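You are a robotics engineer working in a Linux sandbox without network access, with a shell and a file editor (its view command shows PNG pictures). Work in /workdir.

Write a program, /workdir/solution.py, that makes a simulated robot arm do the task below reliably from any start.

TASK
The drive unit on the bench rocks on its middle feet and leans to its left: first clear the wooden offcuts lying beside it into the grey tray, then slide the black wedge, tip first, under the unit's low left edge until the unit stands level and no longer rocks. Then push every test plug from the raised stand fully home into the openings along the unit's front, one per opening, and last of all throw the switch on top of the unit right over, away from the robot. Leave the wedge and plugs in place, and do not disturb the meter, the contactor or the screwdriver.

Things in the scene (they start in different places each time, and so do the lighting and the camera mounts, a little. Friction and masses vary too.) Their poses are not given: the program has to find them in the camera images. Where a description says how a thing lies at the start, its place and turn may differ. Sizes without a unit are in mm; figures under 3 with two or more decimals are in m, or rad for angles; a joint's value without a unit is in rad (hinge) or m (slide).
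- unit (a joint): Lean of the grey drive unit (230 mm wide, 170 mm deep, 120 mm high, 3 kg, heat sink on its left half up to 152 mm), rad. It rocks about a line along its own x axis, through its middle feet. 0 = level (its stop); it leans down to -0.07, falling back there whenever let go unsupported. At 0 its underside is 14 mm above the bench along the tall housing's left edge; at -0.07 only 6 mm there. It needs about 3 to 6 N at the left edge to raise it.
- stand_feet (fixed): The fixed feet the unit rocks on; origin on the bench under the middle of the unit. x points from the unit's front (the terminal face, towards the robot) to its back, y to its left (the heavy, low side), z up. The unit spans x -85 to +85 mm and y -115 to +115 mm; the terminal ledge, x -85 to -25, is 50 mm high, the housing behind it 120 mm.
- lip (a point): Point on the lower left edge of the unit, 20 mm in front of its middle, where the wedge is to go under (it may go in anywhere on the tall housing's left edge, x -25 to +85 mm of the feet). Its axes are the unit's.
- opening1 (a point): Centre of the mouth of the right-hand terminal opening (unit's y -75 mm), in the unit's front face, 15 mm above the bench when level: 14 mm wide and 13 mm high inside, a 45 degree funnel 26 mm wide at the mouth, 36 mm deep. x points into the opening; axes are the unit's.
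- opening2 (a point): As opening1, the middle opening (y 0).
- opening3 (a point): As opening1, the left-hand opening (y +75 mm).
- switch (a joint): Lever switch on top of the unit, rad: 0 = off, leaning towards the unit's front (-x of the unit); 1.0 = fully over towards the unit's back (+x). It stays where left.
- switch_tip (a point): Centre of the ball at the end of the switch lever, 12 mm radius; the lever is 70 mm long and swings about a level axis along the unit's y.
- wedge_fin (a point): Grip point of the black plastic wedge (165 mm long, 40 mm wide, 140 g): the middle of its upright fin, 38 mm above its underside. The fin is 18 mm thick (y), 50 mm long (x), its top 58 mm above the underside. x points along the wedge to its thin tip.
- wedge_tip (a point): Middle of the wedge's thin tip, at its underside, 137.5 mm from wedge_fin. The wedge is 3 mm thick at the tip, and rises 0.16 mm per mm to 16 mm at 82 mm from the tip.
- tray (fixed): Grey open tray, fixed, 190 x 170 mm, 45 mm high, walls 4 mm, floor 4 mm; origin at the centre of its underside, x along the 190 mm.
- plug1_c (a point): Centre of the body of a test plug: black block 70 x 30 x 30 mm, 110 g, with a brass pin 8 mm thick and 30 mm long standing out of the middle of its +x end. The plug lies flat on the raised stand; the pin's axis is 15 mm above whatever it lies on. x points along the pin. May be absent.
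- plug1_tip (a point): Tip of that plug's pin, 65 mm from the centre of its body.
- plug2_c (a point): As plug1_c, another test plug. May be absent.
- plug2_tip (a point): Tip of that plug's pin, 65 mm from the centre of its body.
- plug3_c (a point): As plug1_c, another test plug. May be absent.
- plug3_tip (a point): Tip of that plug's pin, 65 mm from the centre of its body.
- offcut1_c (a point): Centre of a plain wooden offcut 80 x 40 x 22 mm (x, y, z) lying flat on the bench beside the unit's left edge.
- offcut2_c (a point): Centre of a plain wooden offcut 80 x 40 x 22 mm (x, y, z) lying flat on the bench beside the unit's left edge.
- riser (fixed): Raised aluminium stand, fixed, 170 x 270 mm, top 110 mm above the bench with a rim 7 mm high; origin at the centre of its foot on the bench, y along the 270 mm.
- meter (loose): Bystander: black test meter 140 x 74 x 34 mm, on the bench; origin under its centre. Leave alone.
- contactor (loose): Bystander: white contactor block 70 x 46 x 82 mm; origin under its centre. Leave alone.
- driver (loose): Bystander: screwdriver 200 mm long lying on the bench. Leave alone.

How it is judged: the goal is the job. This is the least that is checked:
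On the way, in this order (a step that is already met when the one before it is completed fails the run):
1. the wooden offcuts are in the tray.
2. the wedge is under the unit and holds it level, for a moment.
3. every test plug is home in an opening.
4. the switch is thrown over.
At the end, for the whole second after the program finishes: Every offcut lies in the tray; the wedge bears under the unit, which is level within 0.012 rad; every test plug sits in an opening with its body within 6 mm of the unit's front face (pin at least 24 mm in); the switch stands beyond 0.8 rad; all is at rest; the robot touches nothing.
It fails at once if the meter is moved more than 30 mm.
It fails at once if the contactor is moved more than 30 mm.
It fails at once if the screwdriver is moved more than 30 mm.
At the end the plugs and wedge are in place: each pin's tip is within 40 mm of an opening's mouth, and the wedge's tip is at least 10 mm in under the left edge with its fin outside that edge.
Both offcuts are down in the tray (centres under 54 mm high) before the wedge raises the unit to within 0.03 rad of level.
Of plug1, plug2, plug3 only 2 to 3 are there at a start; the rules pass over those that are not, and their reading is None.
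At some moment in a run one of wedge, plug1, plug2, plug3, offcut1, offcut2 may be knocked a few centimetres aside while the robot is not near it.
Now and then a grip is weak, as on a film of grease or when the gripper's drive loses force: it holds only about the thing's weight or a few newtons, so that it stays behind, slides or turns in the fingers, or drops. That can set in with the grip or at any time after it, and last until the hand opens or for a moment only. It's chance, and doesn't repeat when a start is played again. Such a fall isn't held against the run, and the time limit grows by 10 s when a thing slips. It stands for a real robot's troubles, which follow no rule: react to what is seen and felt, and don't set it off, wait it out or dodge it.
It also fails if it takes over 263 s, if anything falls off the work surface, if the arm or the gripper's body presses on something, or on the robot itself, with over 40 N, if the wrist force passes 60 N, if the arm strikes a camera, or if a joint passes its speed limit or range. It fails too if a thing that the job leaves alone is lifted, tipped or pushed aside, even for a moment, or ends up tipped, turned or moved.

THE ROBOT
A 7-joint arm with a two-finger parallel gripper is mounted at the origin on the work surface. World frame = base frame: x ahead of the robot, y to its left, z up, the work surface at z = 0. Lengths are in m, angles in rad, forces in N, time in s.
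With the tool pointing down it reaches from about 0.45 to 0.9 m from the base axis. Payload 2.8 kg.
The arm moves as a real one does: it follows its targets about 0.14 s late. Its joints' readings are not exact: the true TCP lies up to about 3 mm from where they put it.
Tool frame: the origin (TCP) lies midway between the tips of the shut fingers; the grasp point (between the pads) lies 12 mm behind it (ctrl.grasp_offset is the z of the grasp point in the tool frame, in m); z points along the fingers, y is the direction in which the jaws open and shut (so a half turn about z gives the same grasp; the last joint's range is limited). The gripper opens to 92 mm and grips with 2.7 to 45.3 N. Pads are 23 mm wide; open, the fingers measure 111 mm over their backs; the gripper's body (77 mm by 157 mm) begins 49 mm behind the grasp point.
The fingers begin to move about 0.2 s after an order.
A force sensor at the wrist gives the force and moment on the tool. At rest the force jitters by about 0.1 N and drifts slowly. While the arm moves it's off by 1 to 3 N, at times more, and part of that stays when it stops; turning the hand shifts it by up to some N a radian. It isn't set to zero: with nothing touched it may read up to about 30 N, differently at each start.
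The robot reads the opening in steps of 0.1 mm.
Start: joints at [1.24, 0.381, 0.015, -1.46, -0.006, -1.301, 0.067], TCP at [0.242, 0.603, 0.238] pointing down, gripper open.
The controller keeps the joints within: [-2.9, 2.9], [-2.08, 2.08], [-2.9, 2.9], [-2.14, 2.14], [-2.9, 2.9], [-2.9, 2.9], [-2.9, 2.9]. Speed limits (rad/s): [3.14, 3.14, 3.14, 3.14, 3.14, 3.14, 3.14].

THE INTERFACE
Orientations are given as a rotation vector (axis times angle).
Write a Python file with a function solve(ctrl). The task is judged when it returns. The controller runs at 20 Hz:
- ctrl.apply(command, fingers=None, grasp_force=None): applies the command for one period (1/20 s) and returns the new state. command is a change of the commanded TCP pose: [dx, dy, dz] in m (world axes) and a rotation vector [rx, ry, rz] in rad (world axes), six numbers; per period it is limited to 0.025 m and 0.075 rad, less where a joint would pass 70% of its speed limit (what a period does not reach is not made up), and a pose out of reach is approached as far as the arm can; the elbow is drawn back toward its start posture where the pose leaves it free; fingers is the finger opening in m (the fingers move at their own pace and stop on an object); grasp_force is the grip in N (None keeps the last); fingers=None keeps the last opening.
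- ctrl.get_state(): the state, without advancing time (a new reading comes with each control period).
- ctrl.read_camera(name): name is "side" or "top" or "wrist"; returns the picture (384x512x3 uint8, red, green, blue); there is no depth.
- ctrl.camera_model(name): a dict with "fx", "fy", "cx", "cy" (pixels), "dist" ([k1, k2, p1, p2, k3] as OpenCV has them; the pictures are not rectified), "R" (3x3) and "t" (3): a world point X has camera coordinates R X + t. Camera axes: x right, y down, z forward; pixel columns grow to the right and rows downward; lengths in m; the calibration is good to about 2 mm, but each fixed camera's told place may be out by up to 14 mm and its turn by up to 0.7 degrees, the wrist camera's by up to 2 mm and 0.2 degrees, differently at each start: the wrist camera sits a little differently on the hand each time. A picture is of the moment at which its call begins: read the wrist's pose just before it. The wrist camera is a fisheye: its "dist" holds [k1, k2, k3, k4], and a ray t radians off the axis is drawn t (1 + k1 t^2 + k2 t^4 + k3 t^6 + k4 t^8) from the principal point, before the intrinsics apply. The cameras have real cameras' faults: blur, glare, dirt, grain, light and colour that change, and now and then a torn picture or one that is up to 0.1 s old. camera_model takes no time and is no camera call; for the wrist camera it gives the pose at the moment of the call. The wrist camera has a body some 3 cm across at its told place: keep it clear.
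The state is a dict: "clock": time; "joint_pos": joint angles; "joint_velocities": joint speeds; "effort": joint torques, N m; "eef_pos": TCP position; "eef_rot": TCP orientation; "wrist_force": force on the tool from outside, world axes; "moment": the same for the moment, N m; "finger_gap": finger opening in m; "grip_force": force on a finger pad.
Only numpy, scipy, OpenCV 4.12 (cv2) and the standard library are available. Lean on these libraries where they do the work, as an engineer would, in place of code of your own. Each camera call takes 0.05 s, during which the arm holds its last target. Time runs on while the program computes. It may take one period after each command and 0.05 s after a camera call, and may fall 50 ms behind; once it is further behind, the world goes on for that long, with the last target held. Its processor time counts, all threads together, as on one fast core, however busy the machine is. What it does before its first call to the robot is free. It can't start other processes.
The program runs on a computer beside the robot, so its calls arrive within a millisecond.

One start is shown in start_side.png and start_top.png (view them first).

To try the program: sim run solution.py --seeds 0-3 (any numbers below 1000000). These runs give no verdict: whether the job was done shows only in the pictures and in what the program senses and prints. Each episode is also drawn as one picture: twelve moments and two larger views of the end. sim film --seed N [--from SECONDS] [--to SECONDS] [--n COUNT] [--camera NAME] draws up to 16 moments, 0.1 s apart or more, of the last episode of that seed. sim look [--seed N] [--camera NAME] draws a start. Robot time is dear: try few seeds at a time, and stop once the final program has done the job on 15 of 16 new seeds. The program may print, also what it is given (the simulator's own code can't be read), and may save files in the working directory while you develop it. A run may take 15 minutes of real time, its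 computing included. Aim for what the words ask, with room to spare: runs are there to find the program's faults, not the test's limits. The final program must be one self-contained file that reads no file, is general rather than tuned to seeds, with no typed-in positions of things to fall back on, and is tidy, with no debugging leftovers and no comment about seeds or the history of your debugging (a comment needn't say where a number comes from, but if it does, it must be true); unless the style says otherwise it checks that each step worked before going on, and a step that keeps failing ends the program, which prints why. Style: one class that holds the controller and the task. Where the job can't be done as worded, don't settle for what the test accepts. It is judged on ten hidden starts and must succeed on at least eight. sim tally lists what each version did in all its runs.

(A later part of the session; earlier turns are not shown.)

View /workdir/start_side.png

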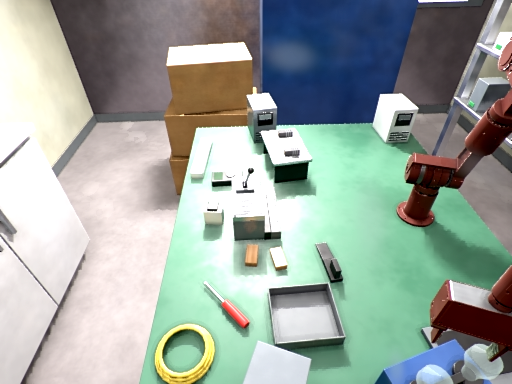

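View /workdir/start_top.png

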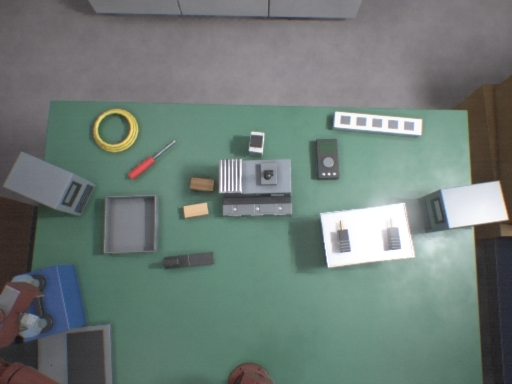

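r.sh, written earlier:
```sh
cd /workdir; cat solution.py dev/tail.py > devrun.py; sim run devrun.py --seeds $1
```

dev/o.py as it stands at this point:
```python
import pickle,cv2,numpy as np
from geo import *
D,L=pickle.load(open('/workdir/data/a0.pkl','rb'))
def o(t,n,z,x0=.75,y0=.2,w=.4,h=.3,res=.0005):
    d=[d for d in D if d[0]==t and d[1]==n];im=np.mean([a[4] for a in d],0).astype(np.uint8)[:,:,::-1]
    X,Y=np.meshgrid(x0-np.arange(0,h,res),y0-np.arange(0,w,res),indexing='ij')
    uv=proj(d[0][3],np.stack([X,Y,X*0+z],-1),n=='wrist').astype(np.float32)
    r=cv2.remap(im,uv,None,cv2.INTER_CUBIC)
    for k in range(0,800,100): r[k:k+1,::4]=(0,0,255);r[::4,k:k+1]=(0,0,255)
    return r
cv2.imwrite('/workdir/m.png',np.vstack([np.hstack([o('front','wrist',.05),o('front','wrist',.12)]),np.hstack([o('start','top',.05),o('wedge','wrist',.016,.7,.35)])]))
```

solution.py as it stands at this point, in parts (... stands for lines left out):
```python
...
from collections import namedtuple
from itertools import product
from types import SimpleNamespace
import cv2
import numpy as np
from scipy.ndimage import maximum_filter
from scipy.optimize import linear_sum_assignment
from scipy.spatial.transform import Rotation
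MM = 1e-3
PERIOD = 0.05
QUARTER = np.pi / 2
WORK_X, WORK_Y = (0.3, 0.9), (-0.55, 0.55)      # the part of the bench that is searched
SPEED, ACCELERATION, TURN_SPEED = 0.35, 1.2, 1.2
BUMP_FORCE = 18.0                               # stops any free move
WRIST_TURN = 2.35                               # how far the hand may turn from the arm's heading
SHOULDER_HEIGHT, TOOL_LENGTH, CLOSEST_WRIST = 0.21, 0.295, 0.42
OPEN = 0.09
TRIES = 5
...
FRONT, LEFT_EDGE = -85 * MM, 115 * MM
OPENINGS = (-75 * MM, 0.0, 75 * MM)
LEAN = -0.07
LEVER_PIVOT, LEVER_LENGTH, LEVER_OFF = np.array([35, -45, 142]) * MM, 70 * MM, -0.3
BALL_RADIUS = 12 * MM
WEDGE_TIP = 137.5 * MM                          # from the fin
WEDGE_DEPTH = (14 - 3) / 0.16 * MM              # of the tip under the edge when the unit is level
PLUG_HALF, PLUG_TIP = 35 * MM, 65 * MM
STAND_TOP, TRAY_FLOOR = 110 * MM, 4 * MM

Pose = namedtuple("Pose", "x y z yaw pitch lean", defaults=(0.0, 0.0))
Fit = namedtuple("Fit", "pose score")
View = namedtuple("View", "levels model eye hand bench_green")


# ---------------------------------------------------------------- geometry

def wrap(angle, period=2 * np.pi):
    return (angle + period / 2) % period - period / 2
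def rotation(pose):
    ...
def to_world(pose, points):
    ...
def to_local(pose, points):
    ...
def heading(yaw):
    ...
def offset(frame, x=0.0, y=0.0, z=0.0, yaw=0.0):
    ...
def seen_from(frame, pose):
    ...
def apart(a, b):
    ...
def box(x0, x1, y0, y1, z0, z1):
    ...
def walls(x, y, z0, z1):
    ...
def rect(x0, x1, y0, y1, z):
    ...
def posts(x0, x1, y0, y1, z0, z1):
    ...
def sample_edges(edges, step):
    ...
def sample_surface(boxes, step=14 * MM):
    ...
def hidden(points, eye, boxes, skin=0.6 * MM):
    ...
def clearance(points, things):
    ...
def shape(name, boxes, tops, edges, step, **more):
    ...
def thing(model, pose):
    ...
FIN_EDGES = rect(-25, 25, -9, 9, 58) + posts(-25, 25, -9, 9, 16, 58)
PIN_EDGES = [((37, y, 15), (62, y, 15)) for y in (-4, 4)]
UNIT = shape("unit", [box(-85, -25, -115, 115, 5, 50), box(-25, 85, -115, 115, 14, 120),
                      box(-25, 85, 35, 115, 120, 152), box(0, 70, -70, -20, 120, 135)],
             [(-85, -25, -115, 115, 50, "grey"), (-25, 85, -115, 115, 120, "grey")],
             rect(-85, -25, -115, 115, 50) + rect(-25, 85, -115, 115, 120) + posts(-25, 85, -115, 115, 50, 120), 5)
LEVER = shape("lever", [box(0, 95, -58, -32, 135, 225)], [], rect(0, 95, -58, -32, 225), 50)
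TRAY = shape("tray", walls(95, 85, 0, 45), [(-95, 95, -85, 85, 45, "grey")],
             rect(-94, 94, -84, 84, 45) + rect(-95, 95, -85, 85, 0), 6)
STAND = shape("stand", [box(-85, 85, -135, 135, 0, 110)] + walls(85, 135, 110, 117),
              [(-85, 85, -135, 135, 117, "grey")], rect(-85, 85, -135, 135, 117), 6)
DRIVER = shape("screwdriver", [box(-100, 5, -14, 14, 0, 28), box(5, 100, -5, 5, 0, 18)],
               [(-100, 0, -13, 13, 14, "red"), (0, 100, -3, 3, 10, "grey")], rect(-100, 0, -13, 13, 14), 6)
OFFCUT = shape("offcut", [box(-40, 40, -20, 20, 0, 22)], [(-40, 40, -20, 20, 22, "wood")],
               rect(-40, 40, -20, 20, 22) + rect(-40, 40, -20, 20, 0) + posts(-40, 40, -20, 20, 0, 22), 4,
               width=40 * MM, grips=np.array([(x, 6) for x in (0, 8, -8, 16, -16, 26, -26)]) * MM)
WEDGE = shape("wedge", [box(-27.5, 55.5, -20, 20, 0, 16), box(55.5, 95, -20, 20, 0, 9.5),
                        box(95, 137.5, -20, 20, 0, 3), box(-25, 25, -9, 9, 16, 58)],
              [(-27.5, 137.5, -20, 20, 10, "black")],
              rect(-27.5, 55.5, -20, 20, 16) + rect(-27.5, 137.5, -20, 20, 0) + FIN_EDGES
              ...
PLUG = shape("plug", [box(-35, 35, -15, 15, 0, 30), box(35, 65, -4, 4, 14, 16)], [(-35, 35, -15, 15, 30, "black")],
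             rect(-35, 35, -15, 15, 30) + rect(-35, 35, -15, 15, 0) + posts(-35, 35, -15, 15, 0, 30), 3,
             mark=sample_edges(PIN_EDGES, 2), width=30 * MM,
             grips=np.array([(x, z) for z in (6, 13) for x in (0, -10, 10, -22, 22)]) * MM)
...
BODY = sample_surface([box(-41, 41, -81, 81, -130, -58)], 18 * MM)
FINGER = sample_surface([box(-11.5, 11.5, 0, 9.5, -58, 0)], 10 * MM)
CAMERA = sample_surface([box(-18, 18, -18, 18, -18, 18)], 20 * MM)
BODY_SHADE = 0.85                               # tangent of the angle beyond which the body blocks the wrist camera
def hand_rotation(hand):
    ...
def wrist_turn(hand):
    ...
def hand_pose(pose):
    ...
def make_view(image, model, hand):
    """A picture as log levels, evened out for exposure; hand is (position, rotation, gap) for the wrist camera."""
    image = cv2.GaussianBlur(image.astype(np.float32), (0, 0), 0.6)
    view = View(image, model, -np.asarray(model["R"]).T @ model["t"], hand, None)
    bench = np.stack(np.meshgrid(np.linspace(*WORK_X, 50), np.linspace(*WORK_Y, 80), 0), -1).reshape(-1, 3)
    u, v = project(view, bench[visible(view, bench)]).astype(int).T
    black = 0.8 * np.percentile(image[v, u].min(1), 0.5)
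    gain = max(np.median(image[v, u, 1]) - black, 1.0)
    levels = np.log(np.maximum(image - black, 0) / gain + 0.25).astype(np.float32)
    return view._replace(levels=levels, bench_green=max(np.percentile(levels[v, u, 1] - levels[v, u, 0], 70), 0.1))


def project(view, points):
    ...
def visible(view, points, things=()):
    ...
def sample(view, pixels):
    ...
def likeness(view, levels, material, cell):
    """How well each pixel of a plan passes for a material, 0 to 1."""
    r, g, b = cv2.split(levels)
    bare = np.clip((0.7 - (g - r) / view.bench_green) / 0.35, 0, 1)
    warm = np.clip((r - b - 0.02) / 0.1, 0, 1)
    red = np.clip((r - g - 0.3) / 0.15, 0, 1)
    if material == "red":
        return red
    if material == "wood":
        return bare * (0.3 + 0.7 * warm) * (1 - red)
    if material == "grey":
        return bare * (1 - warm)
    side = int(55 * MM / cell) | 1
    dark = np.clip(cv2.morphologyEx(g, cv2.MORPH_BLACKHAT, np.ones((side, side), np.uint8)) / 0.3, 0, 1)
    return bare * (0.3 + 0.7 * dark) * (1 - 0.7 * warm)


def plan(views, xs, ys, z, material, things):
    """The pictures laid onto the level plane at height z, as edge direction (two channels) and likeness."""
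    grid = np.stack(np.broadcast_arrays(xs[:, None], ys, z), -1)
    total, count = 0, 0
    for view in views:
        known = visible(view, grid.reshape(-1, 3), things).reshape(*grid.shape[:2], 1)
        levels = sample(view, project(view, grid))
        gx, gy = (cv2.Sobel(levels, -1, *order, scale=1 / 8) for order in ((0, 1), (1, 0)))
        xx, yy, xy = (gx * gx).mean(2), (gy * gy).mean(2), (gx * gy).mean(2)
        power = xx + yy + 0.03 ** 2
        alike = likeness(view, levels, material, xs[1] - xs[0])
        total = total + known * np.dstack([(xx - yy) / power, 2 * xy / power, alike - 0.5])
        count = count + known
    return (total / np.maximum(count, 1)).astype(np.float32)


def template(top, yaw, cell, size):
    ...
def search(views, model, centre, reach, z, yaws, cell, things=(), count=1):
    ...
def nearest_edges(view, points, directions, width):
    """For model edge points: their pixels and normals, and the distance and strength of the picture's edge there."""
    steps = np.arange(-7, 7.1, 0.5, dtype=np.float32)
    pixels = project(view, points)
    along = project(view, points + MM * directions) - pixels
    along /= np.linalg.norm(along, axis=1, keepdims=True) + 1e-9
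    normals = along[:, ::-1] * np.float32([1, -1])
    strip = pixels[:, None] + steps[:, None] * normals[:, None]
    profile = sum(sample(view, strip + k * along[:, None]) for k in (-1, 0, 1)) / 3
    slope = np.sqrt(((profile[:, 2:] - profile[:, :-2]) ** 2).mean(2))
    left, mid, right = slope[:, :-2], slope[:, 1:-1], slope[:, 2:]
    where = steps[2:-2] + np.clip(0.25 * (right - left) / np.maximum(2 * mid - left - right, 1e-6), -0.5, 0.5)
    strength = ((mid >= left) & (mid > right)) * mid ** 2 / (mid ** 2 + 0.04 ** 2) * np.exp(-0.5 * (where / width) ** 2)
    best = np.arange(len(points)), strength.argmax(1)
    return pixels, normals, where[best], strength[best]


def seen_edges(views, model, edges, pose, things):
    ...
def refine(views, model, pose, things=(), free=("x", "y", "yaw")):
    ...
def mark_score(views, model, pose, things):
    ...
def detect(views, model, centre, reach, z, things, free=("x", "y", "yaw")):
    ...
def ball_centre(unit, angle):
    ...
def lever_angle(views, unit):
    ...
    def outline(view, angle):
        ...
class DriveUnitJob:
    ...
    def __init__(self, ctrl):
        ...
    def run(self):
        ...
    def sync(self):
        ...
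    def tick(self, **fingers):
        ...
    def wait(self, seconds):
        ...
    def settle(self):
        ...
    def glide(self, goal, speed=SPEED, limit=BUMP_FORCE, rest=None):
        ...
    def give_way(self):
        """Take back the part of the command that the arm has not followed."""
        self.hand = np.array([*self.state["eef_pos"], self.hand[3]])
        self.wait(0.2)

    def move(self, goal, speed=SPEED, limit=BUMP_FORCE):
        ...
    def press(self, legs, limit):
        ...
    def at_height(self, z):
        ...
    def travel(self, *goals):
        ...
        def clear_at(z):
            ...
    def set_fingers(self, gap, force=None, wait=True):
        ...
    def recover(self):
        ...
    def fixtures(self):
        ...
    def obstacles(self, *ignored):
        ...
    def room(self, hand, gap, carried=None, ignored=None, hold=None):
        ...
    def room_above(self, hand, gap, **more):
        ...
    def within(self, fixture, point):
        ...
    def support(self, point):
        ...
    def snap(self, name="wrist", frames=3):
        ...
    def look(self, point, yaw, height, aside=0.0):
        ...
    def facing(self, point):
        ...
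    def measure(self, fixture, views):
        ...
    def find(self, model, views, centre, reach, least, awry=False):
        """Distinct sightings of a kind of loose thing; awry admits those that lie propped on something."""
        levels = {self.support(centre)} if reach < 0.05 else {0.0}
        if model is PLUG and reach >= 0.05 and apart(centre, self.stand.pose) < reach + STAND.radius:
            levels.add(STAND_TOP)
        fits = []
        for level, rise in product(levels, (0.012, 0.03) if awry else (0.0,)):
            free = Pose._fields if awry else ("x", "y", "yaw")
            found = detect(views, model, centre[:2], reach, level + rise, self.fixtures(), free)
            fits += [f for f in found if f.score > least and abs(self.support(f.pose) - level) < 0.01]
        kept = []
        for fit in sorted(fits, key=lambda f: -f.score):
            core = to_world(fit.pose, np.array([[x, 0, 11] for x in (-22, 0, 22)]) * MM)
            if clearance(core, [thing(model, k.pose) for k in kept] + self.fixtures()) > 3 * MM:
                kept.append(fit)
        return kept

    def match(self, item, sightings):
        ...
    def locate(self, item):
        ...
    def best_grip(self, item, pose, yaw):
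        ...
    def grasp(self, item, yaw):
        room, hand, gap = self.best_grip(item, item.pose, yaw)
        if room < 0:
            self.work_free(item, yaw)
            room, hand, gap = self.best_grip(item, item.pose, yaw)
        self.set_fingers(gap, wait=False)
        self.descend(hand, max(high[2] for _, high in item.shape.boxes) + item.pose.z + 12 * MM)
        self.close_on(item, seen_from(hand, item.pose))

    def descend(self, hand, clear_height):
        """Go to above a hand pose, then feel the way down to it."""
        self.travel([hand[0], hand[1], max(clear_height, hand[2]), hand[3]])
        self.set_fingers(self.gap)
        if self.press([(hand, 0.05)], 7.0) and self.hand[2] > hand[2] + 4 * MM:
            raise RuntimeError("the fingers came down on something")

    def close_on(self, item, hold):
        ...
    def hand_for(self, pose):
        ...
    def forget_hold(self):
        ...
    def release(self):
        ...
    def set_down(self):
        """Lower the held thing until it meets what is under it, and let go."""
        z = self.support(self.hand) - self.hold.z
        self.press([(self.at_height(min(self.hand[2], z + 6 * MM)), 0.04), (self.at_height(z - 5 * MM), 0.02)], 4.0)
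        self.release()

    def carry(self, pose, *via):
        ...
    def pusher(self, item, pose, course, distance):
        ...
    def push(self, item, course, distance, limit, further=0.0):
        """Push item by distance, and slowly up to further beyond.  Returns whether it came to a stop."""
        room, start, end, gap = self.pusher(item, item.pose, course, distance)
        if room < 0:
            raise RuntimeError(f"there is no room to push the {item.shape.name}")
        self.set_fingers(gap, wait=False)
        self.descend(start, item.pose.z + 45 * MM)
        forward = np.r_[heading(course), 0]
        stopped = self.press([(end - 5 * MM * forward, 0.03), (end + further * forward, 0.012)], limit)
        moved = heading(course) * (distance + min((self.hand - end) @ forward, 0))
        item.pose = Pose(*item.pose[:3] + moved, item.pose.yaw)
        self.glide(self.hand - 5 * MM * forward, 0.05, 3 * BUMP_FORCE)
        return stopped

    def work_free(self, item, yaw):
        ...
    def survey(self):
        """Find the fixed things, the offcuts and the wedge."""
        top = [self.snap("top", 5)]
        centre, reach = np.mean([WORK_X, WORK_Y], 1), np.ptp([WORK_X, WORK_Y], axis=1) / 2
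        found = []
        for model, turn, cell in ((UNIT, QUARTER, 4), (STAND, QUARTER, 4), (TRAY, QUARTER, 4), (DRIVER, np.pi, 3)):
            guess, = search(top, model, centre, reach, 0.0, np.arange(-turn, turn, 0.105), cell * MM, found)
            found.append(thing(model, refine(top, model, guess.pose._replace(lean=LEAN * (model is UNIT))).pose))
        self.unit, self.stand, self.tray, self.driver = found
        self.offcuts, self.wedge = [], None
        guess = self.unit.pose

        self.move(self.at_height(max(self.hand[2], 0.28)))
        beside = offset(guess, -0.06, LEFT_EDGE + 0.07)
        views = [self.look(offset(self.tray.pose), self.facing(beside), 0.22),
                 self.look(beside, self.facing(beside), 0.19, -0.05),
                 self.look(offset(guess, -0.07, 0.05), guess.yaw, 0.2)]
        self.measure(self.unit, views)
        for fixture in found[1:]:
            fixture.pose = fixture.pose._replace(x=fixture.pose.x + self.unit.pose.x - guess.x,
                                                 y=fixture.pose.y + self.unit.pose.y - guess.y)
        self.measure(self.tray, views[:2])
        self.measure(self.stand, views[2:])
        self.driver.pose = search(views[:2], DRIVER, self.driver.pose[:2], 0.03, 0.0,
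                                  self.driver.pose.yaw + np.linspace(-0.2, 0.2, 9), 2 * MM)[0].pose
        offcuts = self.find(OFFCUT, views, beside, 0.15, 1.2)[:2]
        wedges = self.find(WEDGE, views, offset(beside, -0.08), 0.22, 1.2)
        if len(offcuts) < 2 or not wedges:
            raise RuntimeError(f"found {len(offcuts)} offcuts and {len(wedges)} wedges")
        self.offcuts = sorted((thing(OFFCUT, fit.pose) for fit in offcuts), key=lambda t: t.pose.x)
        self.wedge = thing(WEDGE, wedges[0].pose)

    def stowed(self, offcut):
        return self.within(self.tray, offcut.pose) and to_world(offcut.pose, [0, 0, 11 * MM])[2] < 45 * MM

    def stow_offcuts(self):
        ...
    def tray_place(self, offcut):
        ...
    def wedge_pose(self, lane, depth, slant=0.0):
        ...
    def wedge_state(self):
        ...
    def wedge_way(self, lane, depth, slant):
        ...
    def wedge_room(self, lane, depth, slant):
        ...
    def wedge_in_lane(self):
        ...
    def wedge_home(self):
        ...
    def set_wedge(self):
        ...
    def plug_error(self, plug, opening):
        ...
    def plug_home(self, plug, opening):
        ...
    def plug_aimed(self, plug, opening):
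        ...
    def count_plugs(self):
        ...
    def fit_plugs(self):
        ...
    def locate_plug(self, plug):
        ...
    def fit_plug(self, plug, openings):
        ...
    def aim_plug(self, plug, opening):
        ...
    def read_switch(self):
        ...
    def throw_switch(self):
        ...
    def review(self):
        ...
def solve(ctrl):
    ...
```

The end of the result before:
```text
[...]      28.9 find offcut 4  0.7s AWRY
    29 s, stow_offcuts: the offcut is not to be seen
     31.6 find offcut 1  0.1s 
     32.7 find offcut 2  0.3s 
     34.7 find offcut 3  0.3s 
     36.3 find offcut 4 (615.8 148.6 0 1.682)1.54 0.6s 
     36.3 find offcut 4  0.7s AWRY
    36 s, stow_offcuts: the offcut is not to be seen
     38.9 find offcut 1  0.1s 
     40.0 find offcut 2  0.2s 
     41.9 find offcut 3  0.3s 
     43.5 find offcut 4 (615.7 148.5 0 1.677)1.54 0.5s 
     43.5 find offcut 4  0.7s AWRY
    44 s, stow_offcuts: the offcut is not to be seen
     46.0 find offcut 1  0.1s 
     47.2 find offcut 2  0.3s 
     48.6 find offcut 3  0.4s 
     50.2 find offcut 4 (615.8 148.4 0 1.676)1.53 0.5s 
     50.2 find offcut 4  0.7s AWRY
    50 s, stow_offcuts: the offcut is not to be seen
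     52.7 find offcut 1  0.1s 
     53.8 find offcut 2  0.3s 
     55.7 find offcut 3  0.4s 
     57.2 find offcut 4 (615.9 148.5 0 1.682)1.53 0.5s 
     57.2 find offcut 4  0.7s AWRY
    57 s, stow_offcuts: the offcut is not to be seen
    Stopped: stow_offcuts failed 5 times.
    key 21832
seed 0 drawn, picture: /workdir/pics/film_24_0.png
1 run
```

```bash
cd /workdir; cat > dev/show.py <<'E'
import sys,pickle;sys.path.insert(0,'/workdir')
from solution import *
SH={s.name:s for s in(UNIT,TRAY,STAND,DRIVER,OFFCUT,WEDGE,PLUG)}
def load(k): return pickle.load(open(f'/workdir/data/r{k}.pkl','rb'))
def pic(raw,items,centre,half=80,k=3):
    v=make_view(*raw);c=project(v,np.array([centre[:3]]))[0];o=np.clip(c-half,0,[512-2*half,384-2*half]).astype(int)
    im=cv2.resize(raw[0][o[1]:o[1]+2*half,o[0]:o[0]+2*half,::-1],None,fx=k,fy=k,interpolation=cv2.INTER_CUBIC)
    for sh,p,col in items:
        p=Pose(*p);pts=to_world(p,np.vstack([sh.edges[0]]+([sh.mark[0]] if sh.mark else [])));pts=pts[visible(v,pts,[thing(sh,p)])]
        for u in project(v,pts):cv2.circle(im,tuple(int(a) for a in (u-o+.5)*k),1,col,-1)
    return im
def sheet(ims,n=4):
    while len(ims)%n:ims.append(ims[0]*0)
    cv2.imwrite('/workdir/m.png',np.vstack([np.hstack(ims[i:i+n]) for i in range(0,len(ims),n)]))
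if __name__=='__main__':
    R,L,F=load(sys.argv[1]);a,b=map(float,sys.argv[2:4]);ims=[]
    for t,nm,vi,c,reach,least,fx,res in F:
        if a<=t<=b:
            im=pic(R[vi[-1]],[(SH[n],p,(255,0,0)) for n,p in fx]+[(SH[nm],p,(0,0,255)) for p,s in res],c)
            cv2.putText(im,'%.1f %s'%(t,nm),(5,20),0,.6,(255,0,255),2);ims.append(im)
    sheet(ims[:16])
E
python3 dev/show.py 21832 0 29
python3 - <<'E'
import sys;sys.path.insert(0,'/workdir/dev')
from show import *
np.set_printoptions(precision=1,suppress=True,linewidth=150)
R,L,F=load(21832)
for l in L[(L[:,0]>21.4)&(L[:,0]<23.2)]:print('%.2f'%l[0],l[1:4]*1e3,l[5:8]*1e3,l[8:11],'%.1f'%(l[11]*1e3))
t,nm,vi,c,reach,least,fx,res=F[3]
print(detect([make_view(*R[i]) for i in vi],OFFCUT,c[:2],reach,0,[thing(SH[n],Pose(*p)) for n,p in fx]))
E
```

View /workdir/m.png

```text
21.42 [366.2 404.6  24. ] [366.4 404.8  26.1] [ 1.8  4.4 -7.2] 39.8
21.47 [366.2 404.6  22. ] [366.6 404.9  25.7] [ 1.8  4.2 -7.2] 39.8
21.52 [366.2 404.6  20. ] [366.7 405.1  24.7] [ 1.7  4.3 -7.3] 39.8
21.57 [366.2 404.6  18. ] [366.9 405.4  23.4] [ 2.   4.6 -7.6] 39.8
21.62 [366.2 404.6  16. ] [367.2 405.7  21.8] [ 1.9  4.5 -7.4] 39.8
21.67 [366.2 404.6  16. ] [367.5 406.1  20.1] [ 2.   4.7 -7.7] 39.8
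21.72 [366.2 404.6  15. ] [367.7 406.4  18.6] [ 2.   4.4 -7.5] 39.8
21.77 [366.2 404.6  14. ] [367.8 406.5  17.5] [ 2.1  4.8 -7.1] 39.8
21.82 [366.2 404.6  13. ] [367.6 406.3  16.3] [ 2.3  4.6 -7.3] 39.8
21.87 [366.2 404.6  12. ] [367.4 406.   15.2] [ 2.1  4.4 -7. ] 39.8
21.92 [366.2 404.6  11. ] [367.2 405.7  14.1] [ 1.9  4.5 -6.9] 39.8
21.97 [366.2 404.6  10. ] [367.  405.5  13. ] [ 1.8  4.5 -7.2] 39.8
22.02 [366.2 404.6   9. ] [366.9 405.4  12. ] [ 2.   4.5 -7.4] 39.8
22.07 [366.2 404.6   8. ] [366.8 405.2  10.9] [ 2.1  4.3 -7. ] 39.8
22.12 [366.2 404.6   7. ] [366.7 405.2   9.9] [ 2.1  4.2 -7.4] 39.8
22.17 [366.2 404.6   6. ] [366.7 405.2   9.3] [ 1.7  4.8 -0.3] 39.8
22.22 [366.7 405.2   9.3] [366.7 405.2   9.3] [0.8 3.2 4. ] 39.8
22.27 [366.7 405.2   9.3] [366.7 405.2   9.3] [1.3 3.8 2.5] 39.8
22.32 [366.7 405.2   9.3] [366.7 405.2   9.3] [1.6 4.1 0.6] 39.8
22.37 [366.7 405.2   9.3] [366.7 405.2   9.3] [ 2.2  4.7 -1.3] 39.8
22.42 [366.7 405.2   9.3] [366.7 405.2   9.3] [ 2.1  4.5 -1.9] 39.8
22.47 [366.7 405.2   9.3] [366.7 405.2   9.3] [ 2.1  4.5 -2.3] 39.8
22.52 [366.7 405.2   9.3] [366.7 405.2   9.4] [ 2.2  4.6 -2.7] 39.8
22.57 [366.7 405.2   9.3] [366.7 405.1   9.4] [ 2.2  4.5 -3.2] 39.8
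22.62 [366.7 405.2   9.3] [366.5 405.2   9. ] [ 1.6  4.3 -6.8] 45.3
22.67 [366.7 405.2   9.3] [366.3 405.2   8.8] [ 1.9  4.3 -6.8] 49.6
22.72 [366.7 405.2   9.3] [366.2 405.    8.7] [ 1.9  4.3 -6.9] 51.1
22.77 [366.7 405.2  12.3] [366.2 404.9   8.7] [ 1.9  4.3 -6.9] 51.7
22.82 [366.7 405.2  18.3] [366.  404.6   8.9] [ 2.2  4.6 -7.2] 51.9
22.87 [366.7 405.2  27.3] [365.9 404.3  10.3] [ 2.3  5.  -8.1] 52.0
22.92 [366.7 405.2  39.3] [366.1 403.8  14.8] [ 1.6  4.6 -7.4] 52.0
22.97 [366.7 405.2  51.8] [366.2 403.7  22.5] [ 0.9  4.4 -8.1] 52.0
23.02 [366.7 405.2  61.8] [366.4 404.   32.5] [ 1.   5.  -7.3] 52.0
23.07 [366.7 405.2  69.2] [366.8 404.5  43.4] [ 1.1  4.4 -5.6] 52.0
23.12 [366.7 405.2  73.9] [367.2 405.2  53.6] [ 1.6  4.8 -6.3] 52.0
23.17 [366.7 405.2  74. ] [367.4 405.8  61.9] [ 1.3  4.7 -6.1] 52.0
[Fit(pose=Pose(x=np.float64(0.36632203117931705), y=np.float64(0.4064424698875372), z=0, yaw=np.float64(1.3432077616672586), pitch=0.0, lean=0.0), score=np.float64(1.1467226652118065)), Fit(pose=Pose(x=np.float64(0.36141588262544366), y=np.float64(0.38515468629406086), z=0, yaw=np.float64(1.3477081920930973), pitch=0.0, lean=0.0), score=np.float64(0.7676462046253523)), Fit(pose=Pose(x=np.float64(0.3563618873744107), y=np.float64(0.4458217728147708), z=0, yaw=np.float64(1.3392007211851877), pitch=0.0, lean=0.0), score=np.float64(0.7624418990556452)), Fit(pose=Pose(x=np.float64(0.34827282945006593), y=np.float64(0.4107373106047794), z=0, yaw=np.float64(1.350766655418969), pitch=0.0, lean=0.0), score=np.float64(0.7263931162605461)), Fit(pose=Pose(x=np.float64(0.3748342141577352), y=np.float64(0.4421127985420001), z=0, yaw=np.float64(1.3342842480850152), pitch=0.0, lean=0.0), score=np.float64(0.6501418890580716)), Fit(pose=Pose(x=np.float64(0.3807479267750626), y=np.float64(0.4608587043634368), z=0, yaw=np.float64(2.9089391535543236), pitch=0.0, lean=0.0), score=np.float64(0.6301286933224841))]
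```

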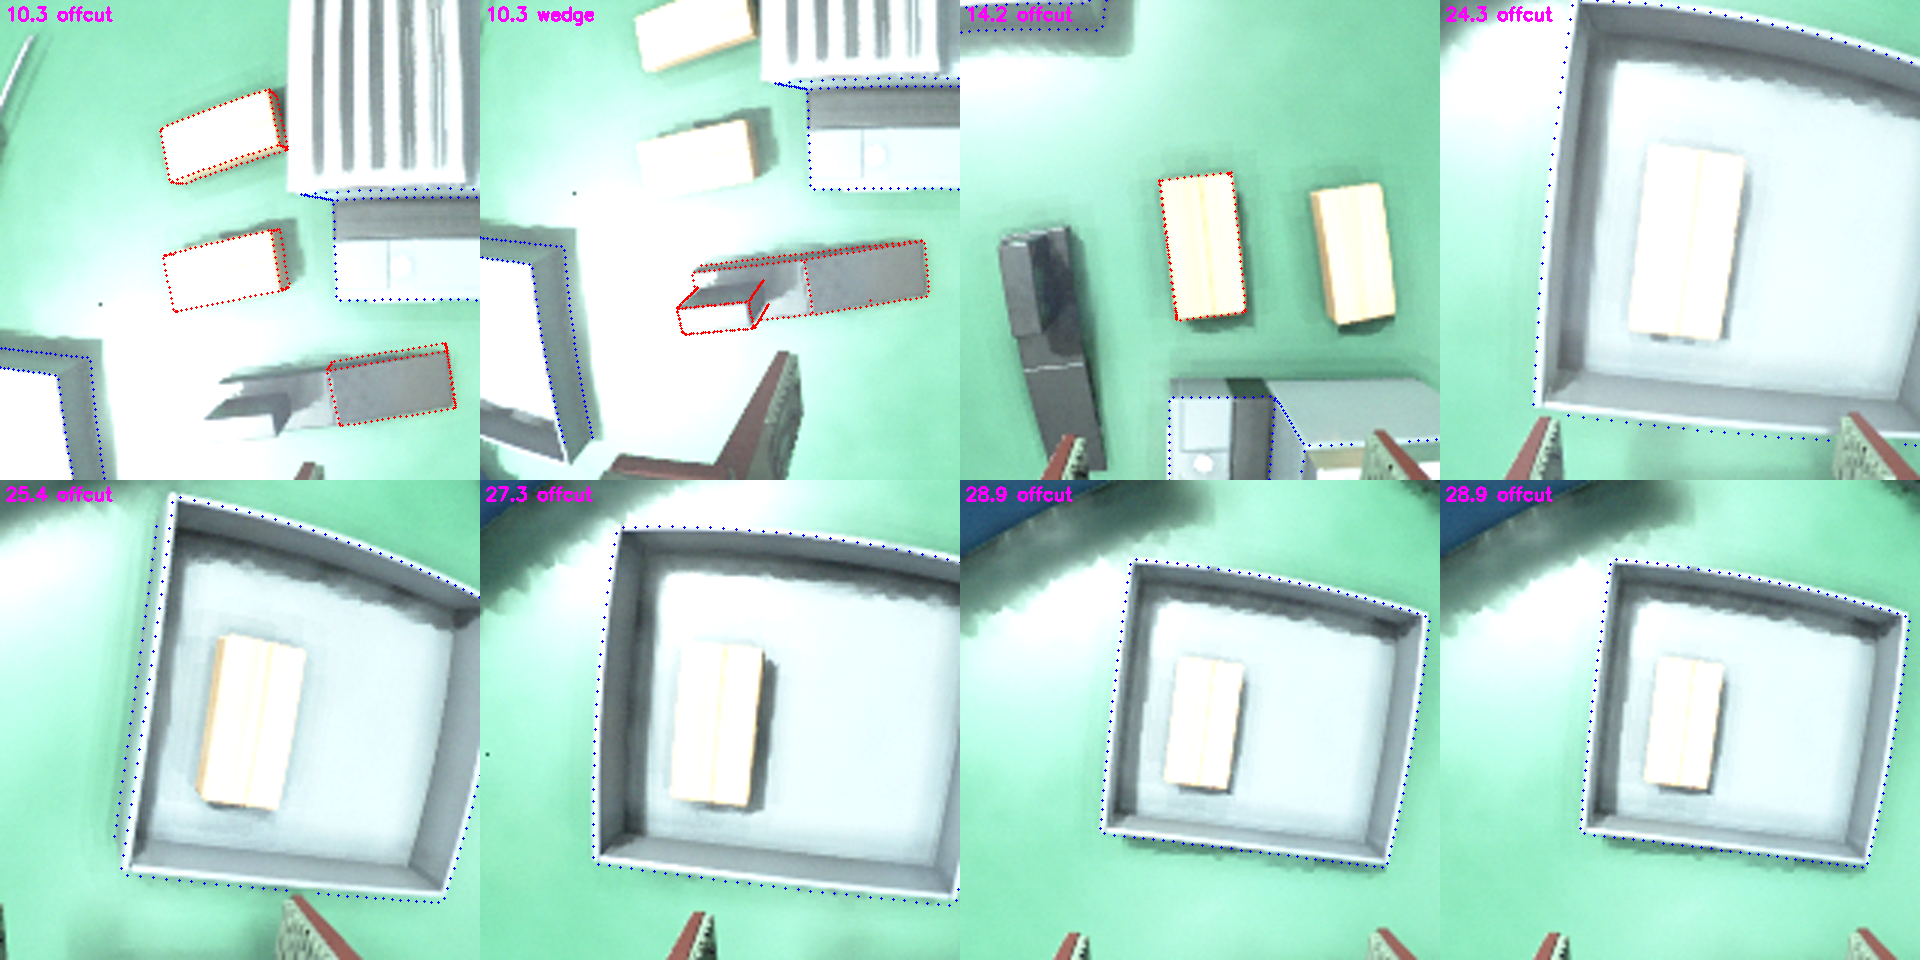

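```bash
cd /workdir; python3 - <<'E'
s=open('solution.py').read()
def rep(a,b):
    global s
    assert s.count(a)==1,(a,s.count(a)); s=s.replace(a,b)
rep('"levels model eye hand bench_green"','"levels model eye hand bench_green faint"')
rep('hand, None)\n','hand, None, None)\n')
rep('''    return view._replace(levels=levels, bench_green=max(np.percentile(levels[v, u, 1] - levels[v, u, 0], 70), 0.1))
''','''    green = np.percentile(levels[v, u, 1] - levels[v, u, 0], 70)
    grain = np.median(np.abs(levels[v + 1, u + 1] - levels[v, u]))
    return view._replace(levels=levels, bench_green=max(green, 0.1), faint=np.hypot(0.015, 1.5 * grain))
''')
rep("power = xx + yy + 0.03 ** 2","power = xx + yy + view.faint ** 2")
rep("(mid ** 2 + 0.04 ** 2)","(mid ** 2 + 2 * view.faint ** 2)")
rep('''    if material == "wood":
        return bare * (0.3 + 0.7 * warm) * (1 - red)
    if material == "grey":
        return bare * (1 - warm)
    side = int(55 * MM / cell) | 1
    dark = np.clip(cv2.morphologyEx(g, cv2.MORPH_BLACKHAT, np.ones((side, side), np.uint8)) / 0.3, 0, 1)
''','''    if material == "grey":
        return bare * (1 - warm)
    around = np.ones((int(55 * MM / cell) | 1,) * 2, np.uint8)
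    dark = np.clip(cv2.morphologyEx(g, cv2.MORPH_BLACKHAT, around) / 0.3, 0, 1)
    if material == "wood":
        warmer = np.clip(cv2.morphologyEx(r - b, cv2.MORPH_TOPHAT, around) / 0.08, 0, 1) * (r - b > -0.03)
        return bare * np.maximum(warm, (0.3 + 0.5 * warmer) * (1 - dark)) * (1 - red)
''')
rep('''            fits += [f for f in found if f.score > least and abs(self.support(f.pose) - level) < 0.01]
        kept = []
''','''            fits += [f for f in found if f.score + 0.3 * (apart(f.pose, centre) < 12 * MM) > least
                     and abs(self.support(f.pose) - level) < 0.01]
        kept, others = [], self.fixtures() + [self.wedge] * (self.wedge is not None and model is not WEDGE)
''')
rep("for k in kept] + self.fixtures())","for k in kept] + others)")
rep('''        levels = {self.support(centre)} if reach < 0.05 else {0.0}
        if model is PLUG and reach >= 0.05 and apart(centre, self.stand.pose) < reach + STAND.radius:
            levels.add(STAND_TOP)
''','''        around = [self.support(offset(centre, x, y)) for x, y in product(np.linspace(-reach, reach, 5), repeat=2)]
        levels = {z if z == STAND_TOP or z == around[12] else min(around[12], TRAY_FLOOR) for z in around}
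''')
rep("min(around[12], TRAY_FLOOR) for z in around}","around[12] % STAND_TOP for z in around}")
rep('''        around = [self.support(offset(centre, x, y)) for x, y in product(np.linspace(-reach, reach, 5), repeat=2)]
        levels = {z if z == STAND_TOP or z == around[12] else around[12] % STAND_TOP for z in around}
''','''        low = TRAY_FLOOR if self.within(self.tray, centre) else 0.0
        levels = {STAND_TOP if self.within(self.stand, offset(centre, x, y)) else low
                  for x, y in product(np.linspace(-reach, reach, 5), repeat=2)}
''')
rep('''        offcuts = self.find(OFFCUT, views, beside, 0.15, 1.2)[:2]
        wedges = self.find(WEDGE, views, offset(beside, -0.08), 0.22, 1.2)
        if len(offcuts) < 2 or not wedges:
            raise RuntimeError(f"found {len(offcuts)} offcuts and {len(wedges)} wedges")
        self.offcuts = sorted((thing(OFFCUT, fit.pose) for fit in offcuts), key=lambda t: t.pose.x)
        self.wedge = thing(WEDGE, wedges[0].pose)
''','''        wedges = self.find(WEDGE, views, offset(beside, -0.08), 0.22, 1.2)
        if not wedges:
            raise RuntimeError("the wedge is not to be seen")
        self.wedge = thing(WEDGE, wedges[0].pose)
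        offcuts = self.find(OFFCUT, views, beside, 0.15, 1.2)[:2]
        if len(offcuts) < 2:
            raise RuntimeError("fewer than two offcuts are to be seen")
        self.offcuts = sorted((thing(OFFCUT, fit.pose) for fit in offcuts), key=lambda t: t.pose.x)
''')
rep('''        self.hand = np.array([*self.state["eef_pos"], self.hand[3]])
''','''        lead = self.hand[:3] - self.state["eef_pos"]
        self.hand = np.array([*self.state["eef_pos"] - lead * 0.5 * MM / np.linalg.norm(lead), self.hand[3]])
''')
rep("self.press([(hand, 0.05)], 7.0)","self.press([(hand, 0.035)], 6.0)")
rep("item.pose.z + 12 * MM)","item.pose.z + 8 * MM)")
rep("self.descend(start, item.pose.z + 45 * MM)","self.descend(start, item.pose.z + 38 * MM)")
rep("(self.at_height(min(self.hand[2], z + 6 * MM)), 0.04)","(self.at_height(min(self.hand[2], z + 4 * MM)), 0.03)")
open('solution.py','w').write(s)
E
sh r.sh 0
```

```text
seed 0: ran (163.36 s, 8.51 s of it while the program computed)
  peaks (forces smoothed over 0.04 s; joint_speed as a share of its limit): {'wrist_N': 21.08, 'joint_speed': 0.66}
  printed:
     10.2 meas unit (564.2 -44.2 0 -0.118)
     10.2 meas tray (405.9 407.3 0 -0.238)
     10.2 meas stand (498.1 -349.0 0 0.075)
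     10.2 find wedge 3 (425.3 155.9 0 4.694)2.02 0.8s 
     10.2 find offcut 3 (613.6 149.6 0 1.652)2.26 (522.6 161.6 0 1.579)2.01 0.3s 
     14.2 find offcut 1 (522.2 161.7 0 1.575)2.44 0.1s 
     22.3 press 4.0 True peak 10.3 short [-0.7 -0.7 -6.7]
     24.1 find offcut 1 (366.3 407.1 4 1.339)1.77 0.1s 
     27.0 find offcut 1 (614.1 150.2 0 1.650)2.43 0.1s 
    31 s, stow_offcuts: the offcut slipped out of the fingers
     33.3 find offcut 1 (609.5 149.4 0 1.647)2.42 0.1s 
    40 s, stow_offcuts: the arm cannot reach its goal
     41.5 press 4.0 True peak 9.9 short [-2.3  2.3 -5.5]
     44.0 find offcut 1 (441.0 384.7 4 1.333)1.88 0.1s 
     45.7 find wedge 1  0.3s 
     47.8 find wedge 2 (425.4 156.9 0 4.697)2.30 0.6s 
     47.8 wedge [-0.1544  0.0688  0.1025]
     56.4 press 4.0 True peak 11.7 short [ 0.4 -0.8 -4.4]
     60.8 press 22.0 False peak 16.4 short [0. 0. 0.]
     63.2 find wedge 1  0.3s 
     64.5 find wedge 2 (592.8 138.5 0 4.607)1.60 0.6s 
     64.5 wedge [0.0078 0.0677 0.0123]
     70.0 meas stand (496.5 -348.9 0 0.076)
     70.0 find plug 2 (466.0 -406.7 110 0.467)1.93 (489.9 -266.2 110 0.145)1.49 0.8s 
     72.4 find plug 1 (490.6 -266.4 110 0.153)2.04 0.3s 
     80.6 press 4.0 True peak 26.4 short [ 0.7 -0.3 -5.2]
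     82.7 find plug 1 (407.1 -25.4 0 6.171)1.88 0.2s 
     82.7  plug err [ 0.0387 -0.0017  0.0019] unit (565.0 -41.6 0 -0.114)
     87.6 press 20.0 True peak 20.2 short [11.5 -1.9  1.4]
     89.1 find plug 1 (440.1 -27.6 0 6.166)1.88 0.2s 
     89.1  plug err [ 0.0054 -0.0012 -0.0055] unit (564.8 -40.7 0 -0.112)
    89 s, fit_plugs: the plug stands 5 mm off the unit
     90.1 find plug 1 (440.2 -27.7 0 6.158)1.82 0.2s 
     90.1  plug err [ 0.005  -0.0018 -0.0145] unit (564.6 -40.6 0 -0.110)
     94.1 press 20.0 True peak 20.2 short [10.9 -2.   1.8]
     95.7 find plug 1 (440.1 -27.5 0 6.167)1.82 0.2s 
     95.7  plug err [ 0.0056 -0.001  -0.0046] unit (565.0 -40.7 0 -0.111)
    96 s, fit_plugs: the plug stands 6 mm off the unit
     96.9 find plug 1 (439.6 -27.6 0 6.163)1.84 0.2s 
     96.9  plug err [ 0.0055 -0.0011 -0.0081] unit (564.4 -41.1 0 -0.113)
    101.3 press 20.0 False peak 19.8 short [0. 0. 0.]
    102 s, fit_plugs: the hand met something in its way
    105.6 find plug 1 (466.6 -406.6 110 0.451)2.20 0.4s 
    115.9 press 4.0 True peak 19.2 short [ 0.7  0.6 -4.6]
    117.9 find plug 1 (416.2 50.1 0 6.169)1.84 0.2s 
    117.9  plug err [ 0.0382  0.     -0.0033] unit (565.1 -42.2 0 -0.111)
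    123.2 press 20.0 False peak 14.4 short [0. 0. 0.]
    124.8 find plug 1 (452.4 42.9 0 -0.031)1.82 0.2s 
    124.8  plug err [0.0011 0.0019 0.0811] unit (564.7 -41.9 0 -0.112)
    129.7 press 14.0 True peak 18.7 short [16.  -0.4  1. ]
    134.2 switch 0.8000000000000002
    134 s, throw_switch: the switch stands at 0.80 rad
    138.6 press 14.0 True peak 15.9 short [15.8 -2.  -0.4]
    142.4 switch 0.8000000000000002
    142 s, throw_switch: the switch stands at 0.80 rad
    146.4 press 14.0 True peak 17.0 short [15.8 -1.1  1.6]
    149.0 switch 0.8200000000000002
    149 s, throw_switch: the switch stands at 0.82 rad
    152.7 press 14.0 True peak 16.7 short [15.8 -1.1  1.6]
    155.6 switch 0.8200000000000002
    156 s, throw_switch: the switch stands at 0.82 rad
    159.5 press 14.0 True peak 16.9 short [15.8 -1.1  1.6]
    162 s, throw_switch: the arm cannot reach its goal
    Stopped: throw_switch failed 5 times.
    key 21832
seed 0 drawn, picture: /workdir/pics/film_25_0.png
1 run
```

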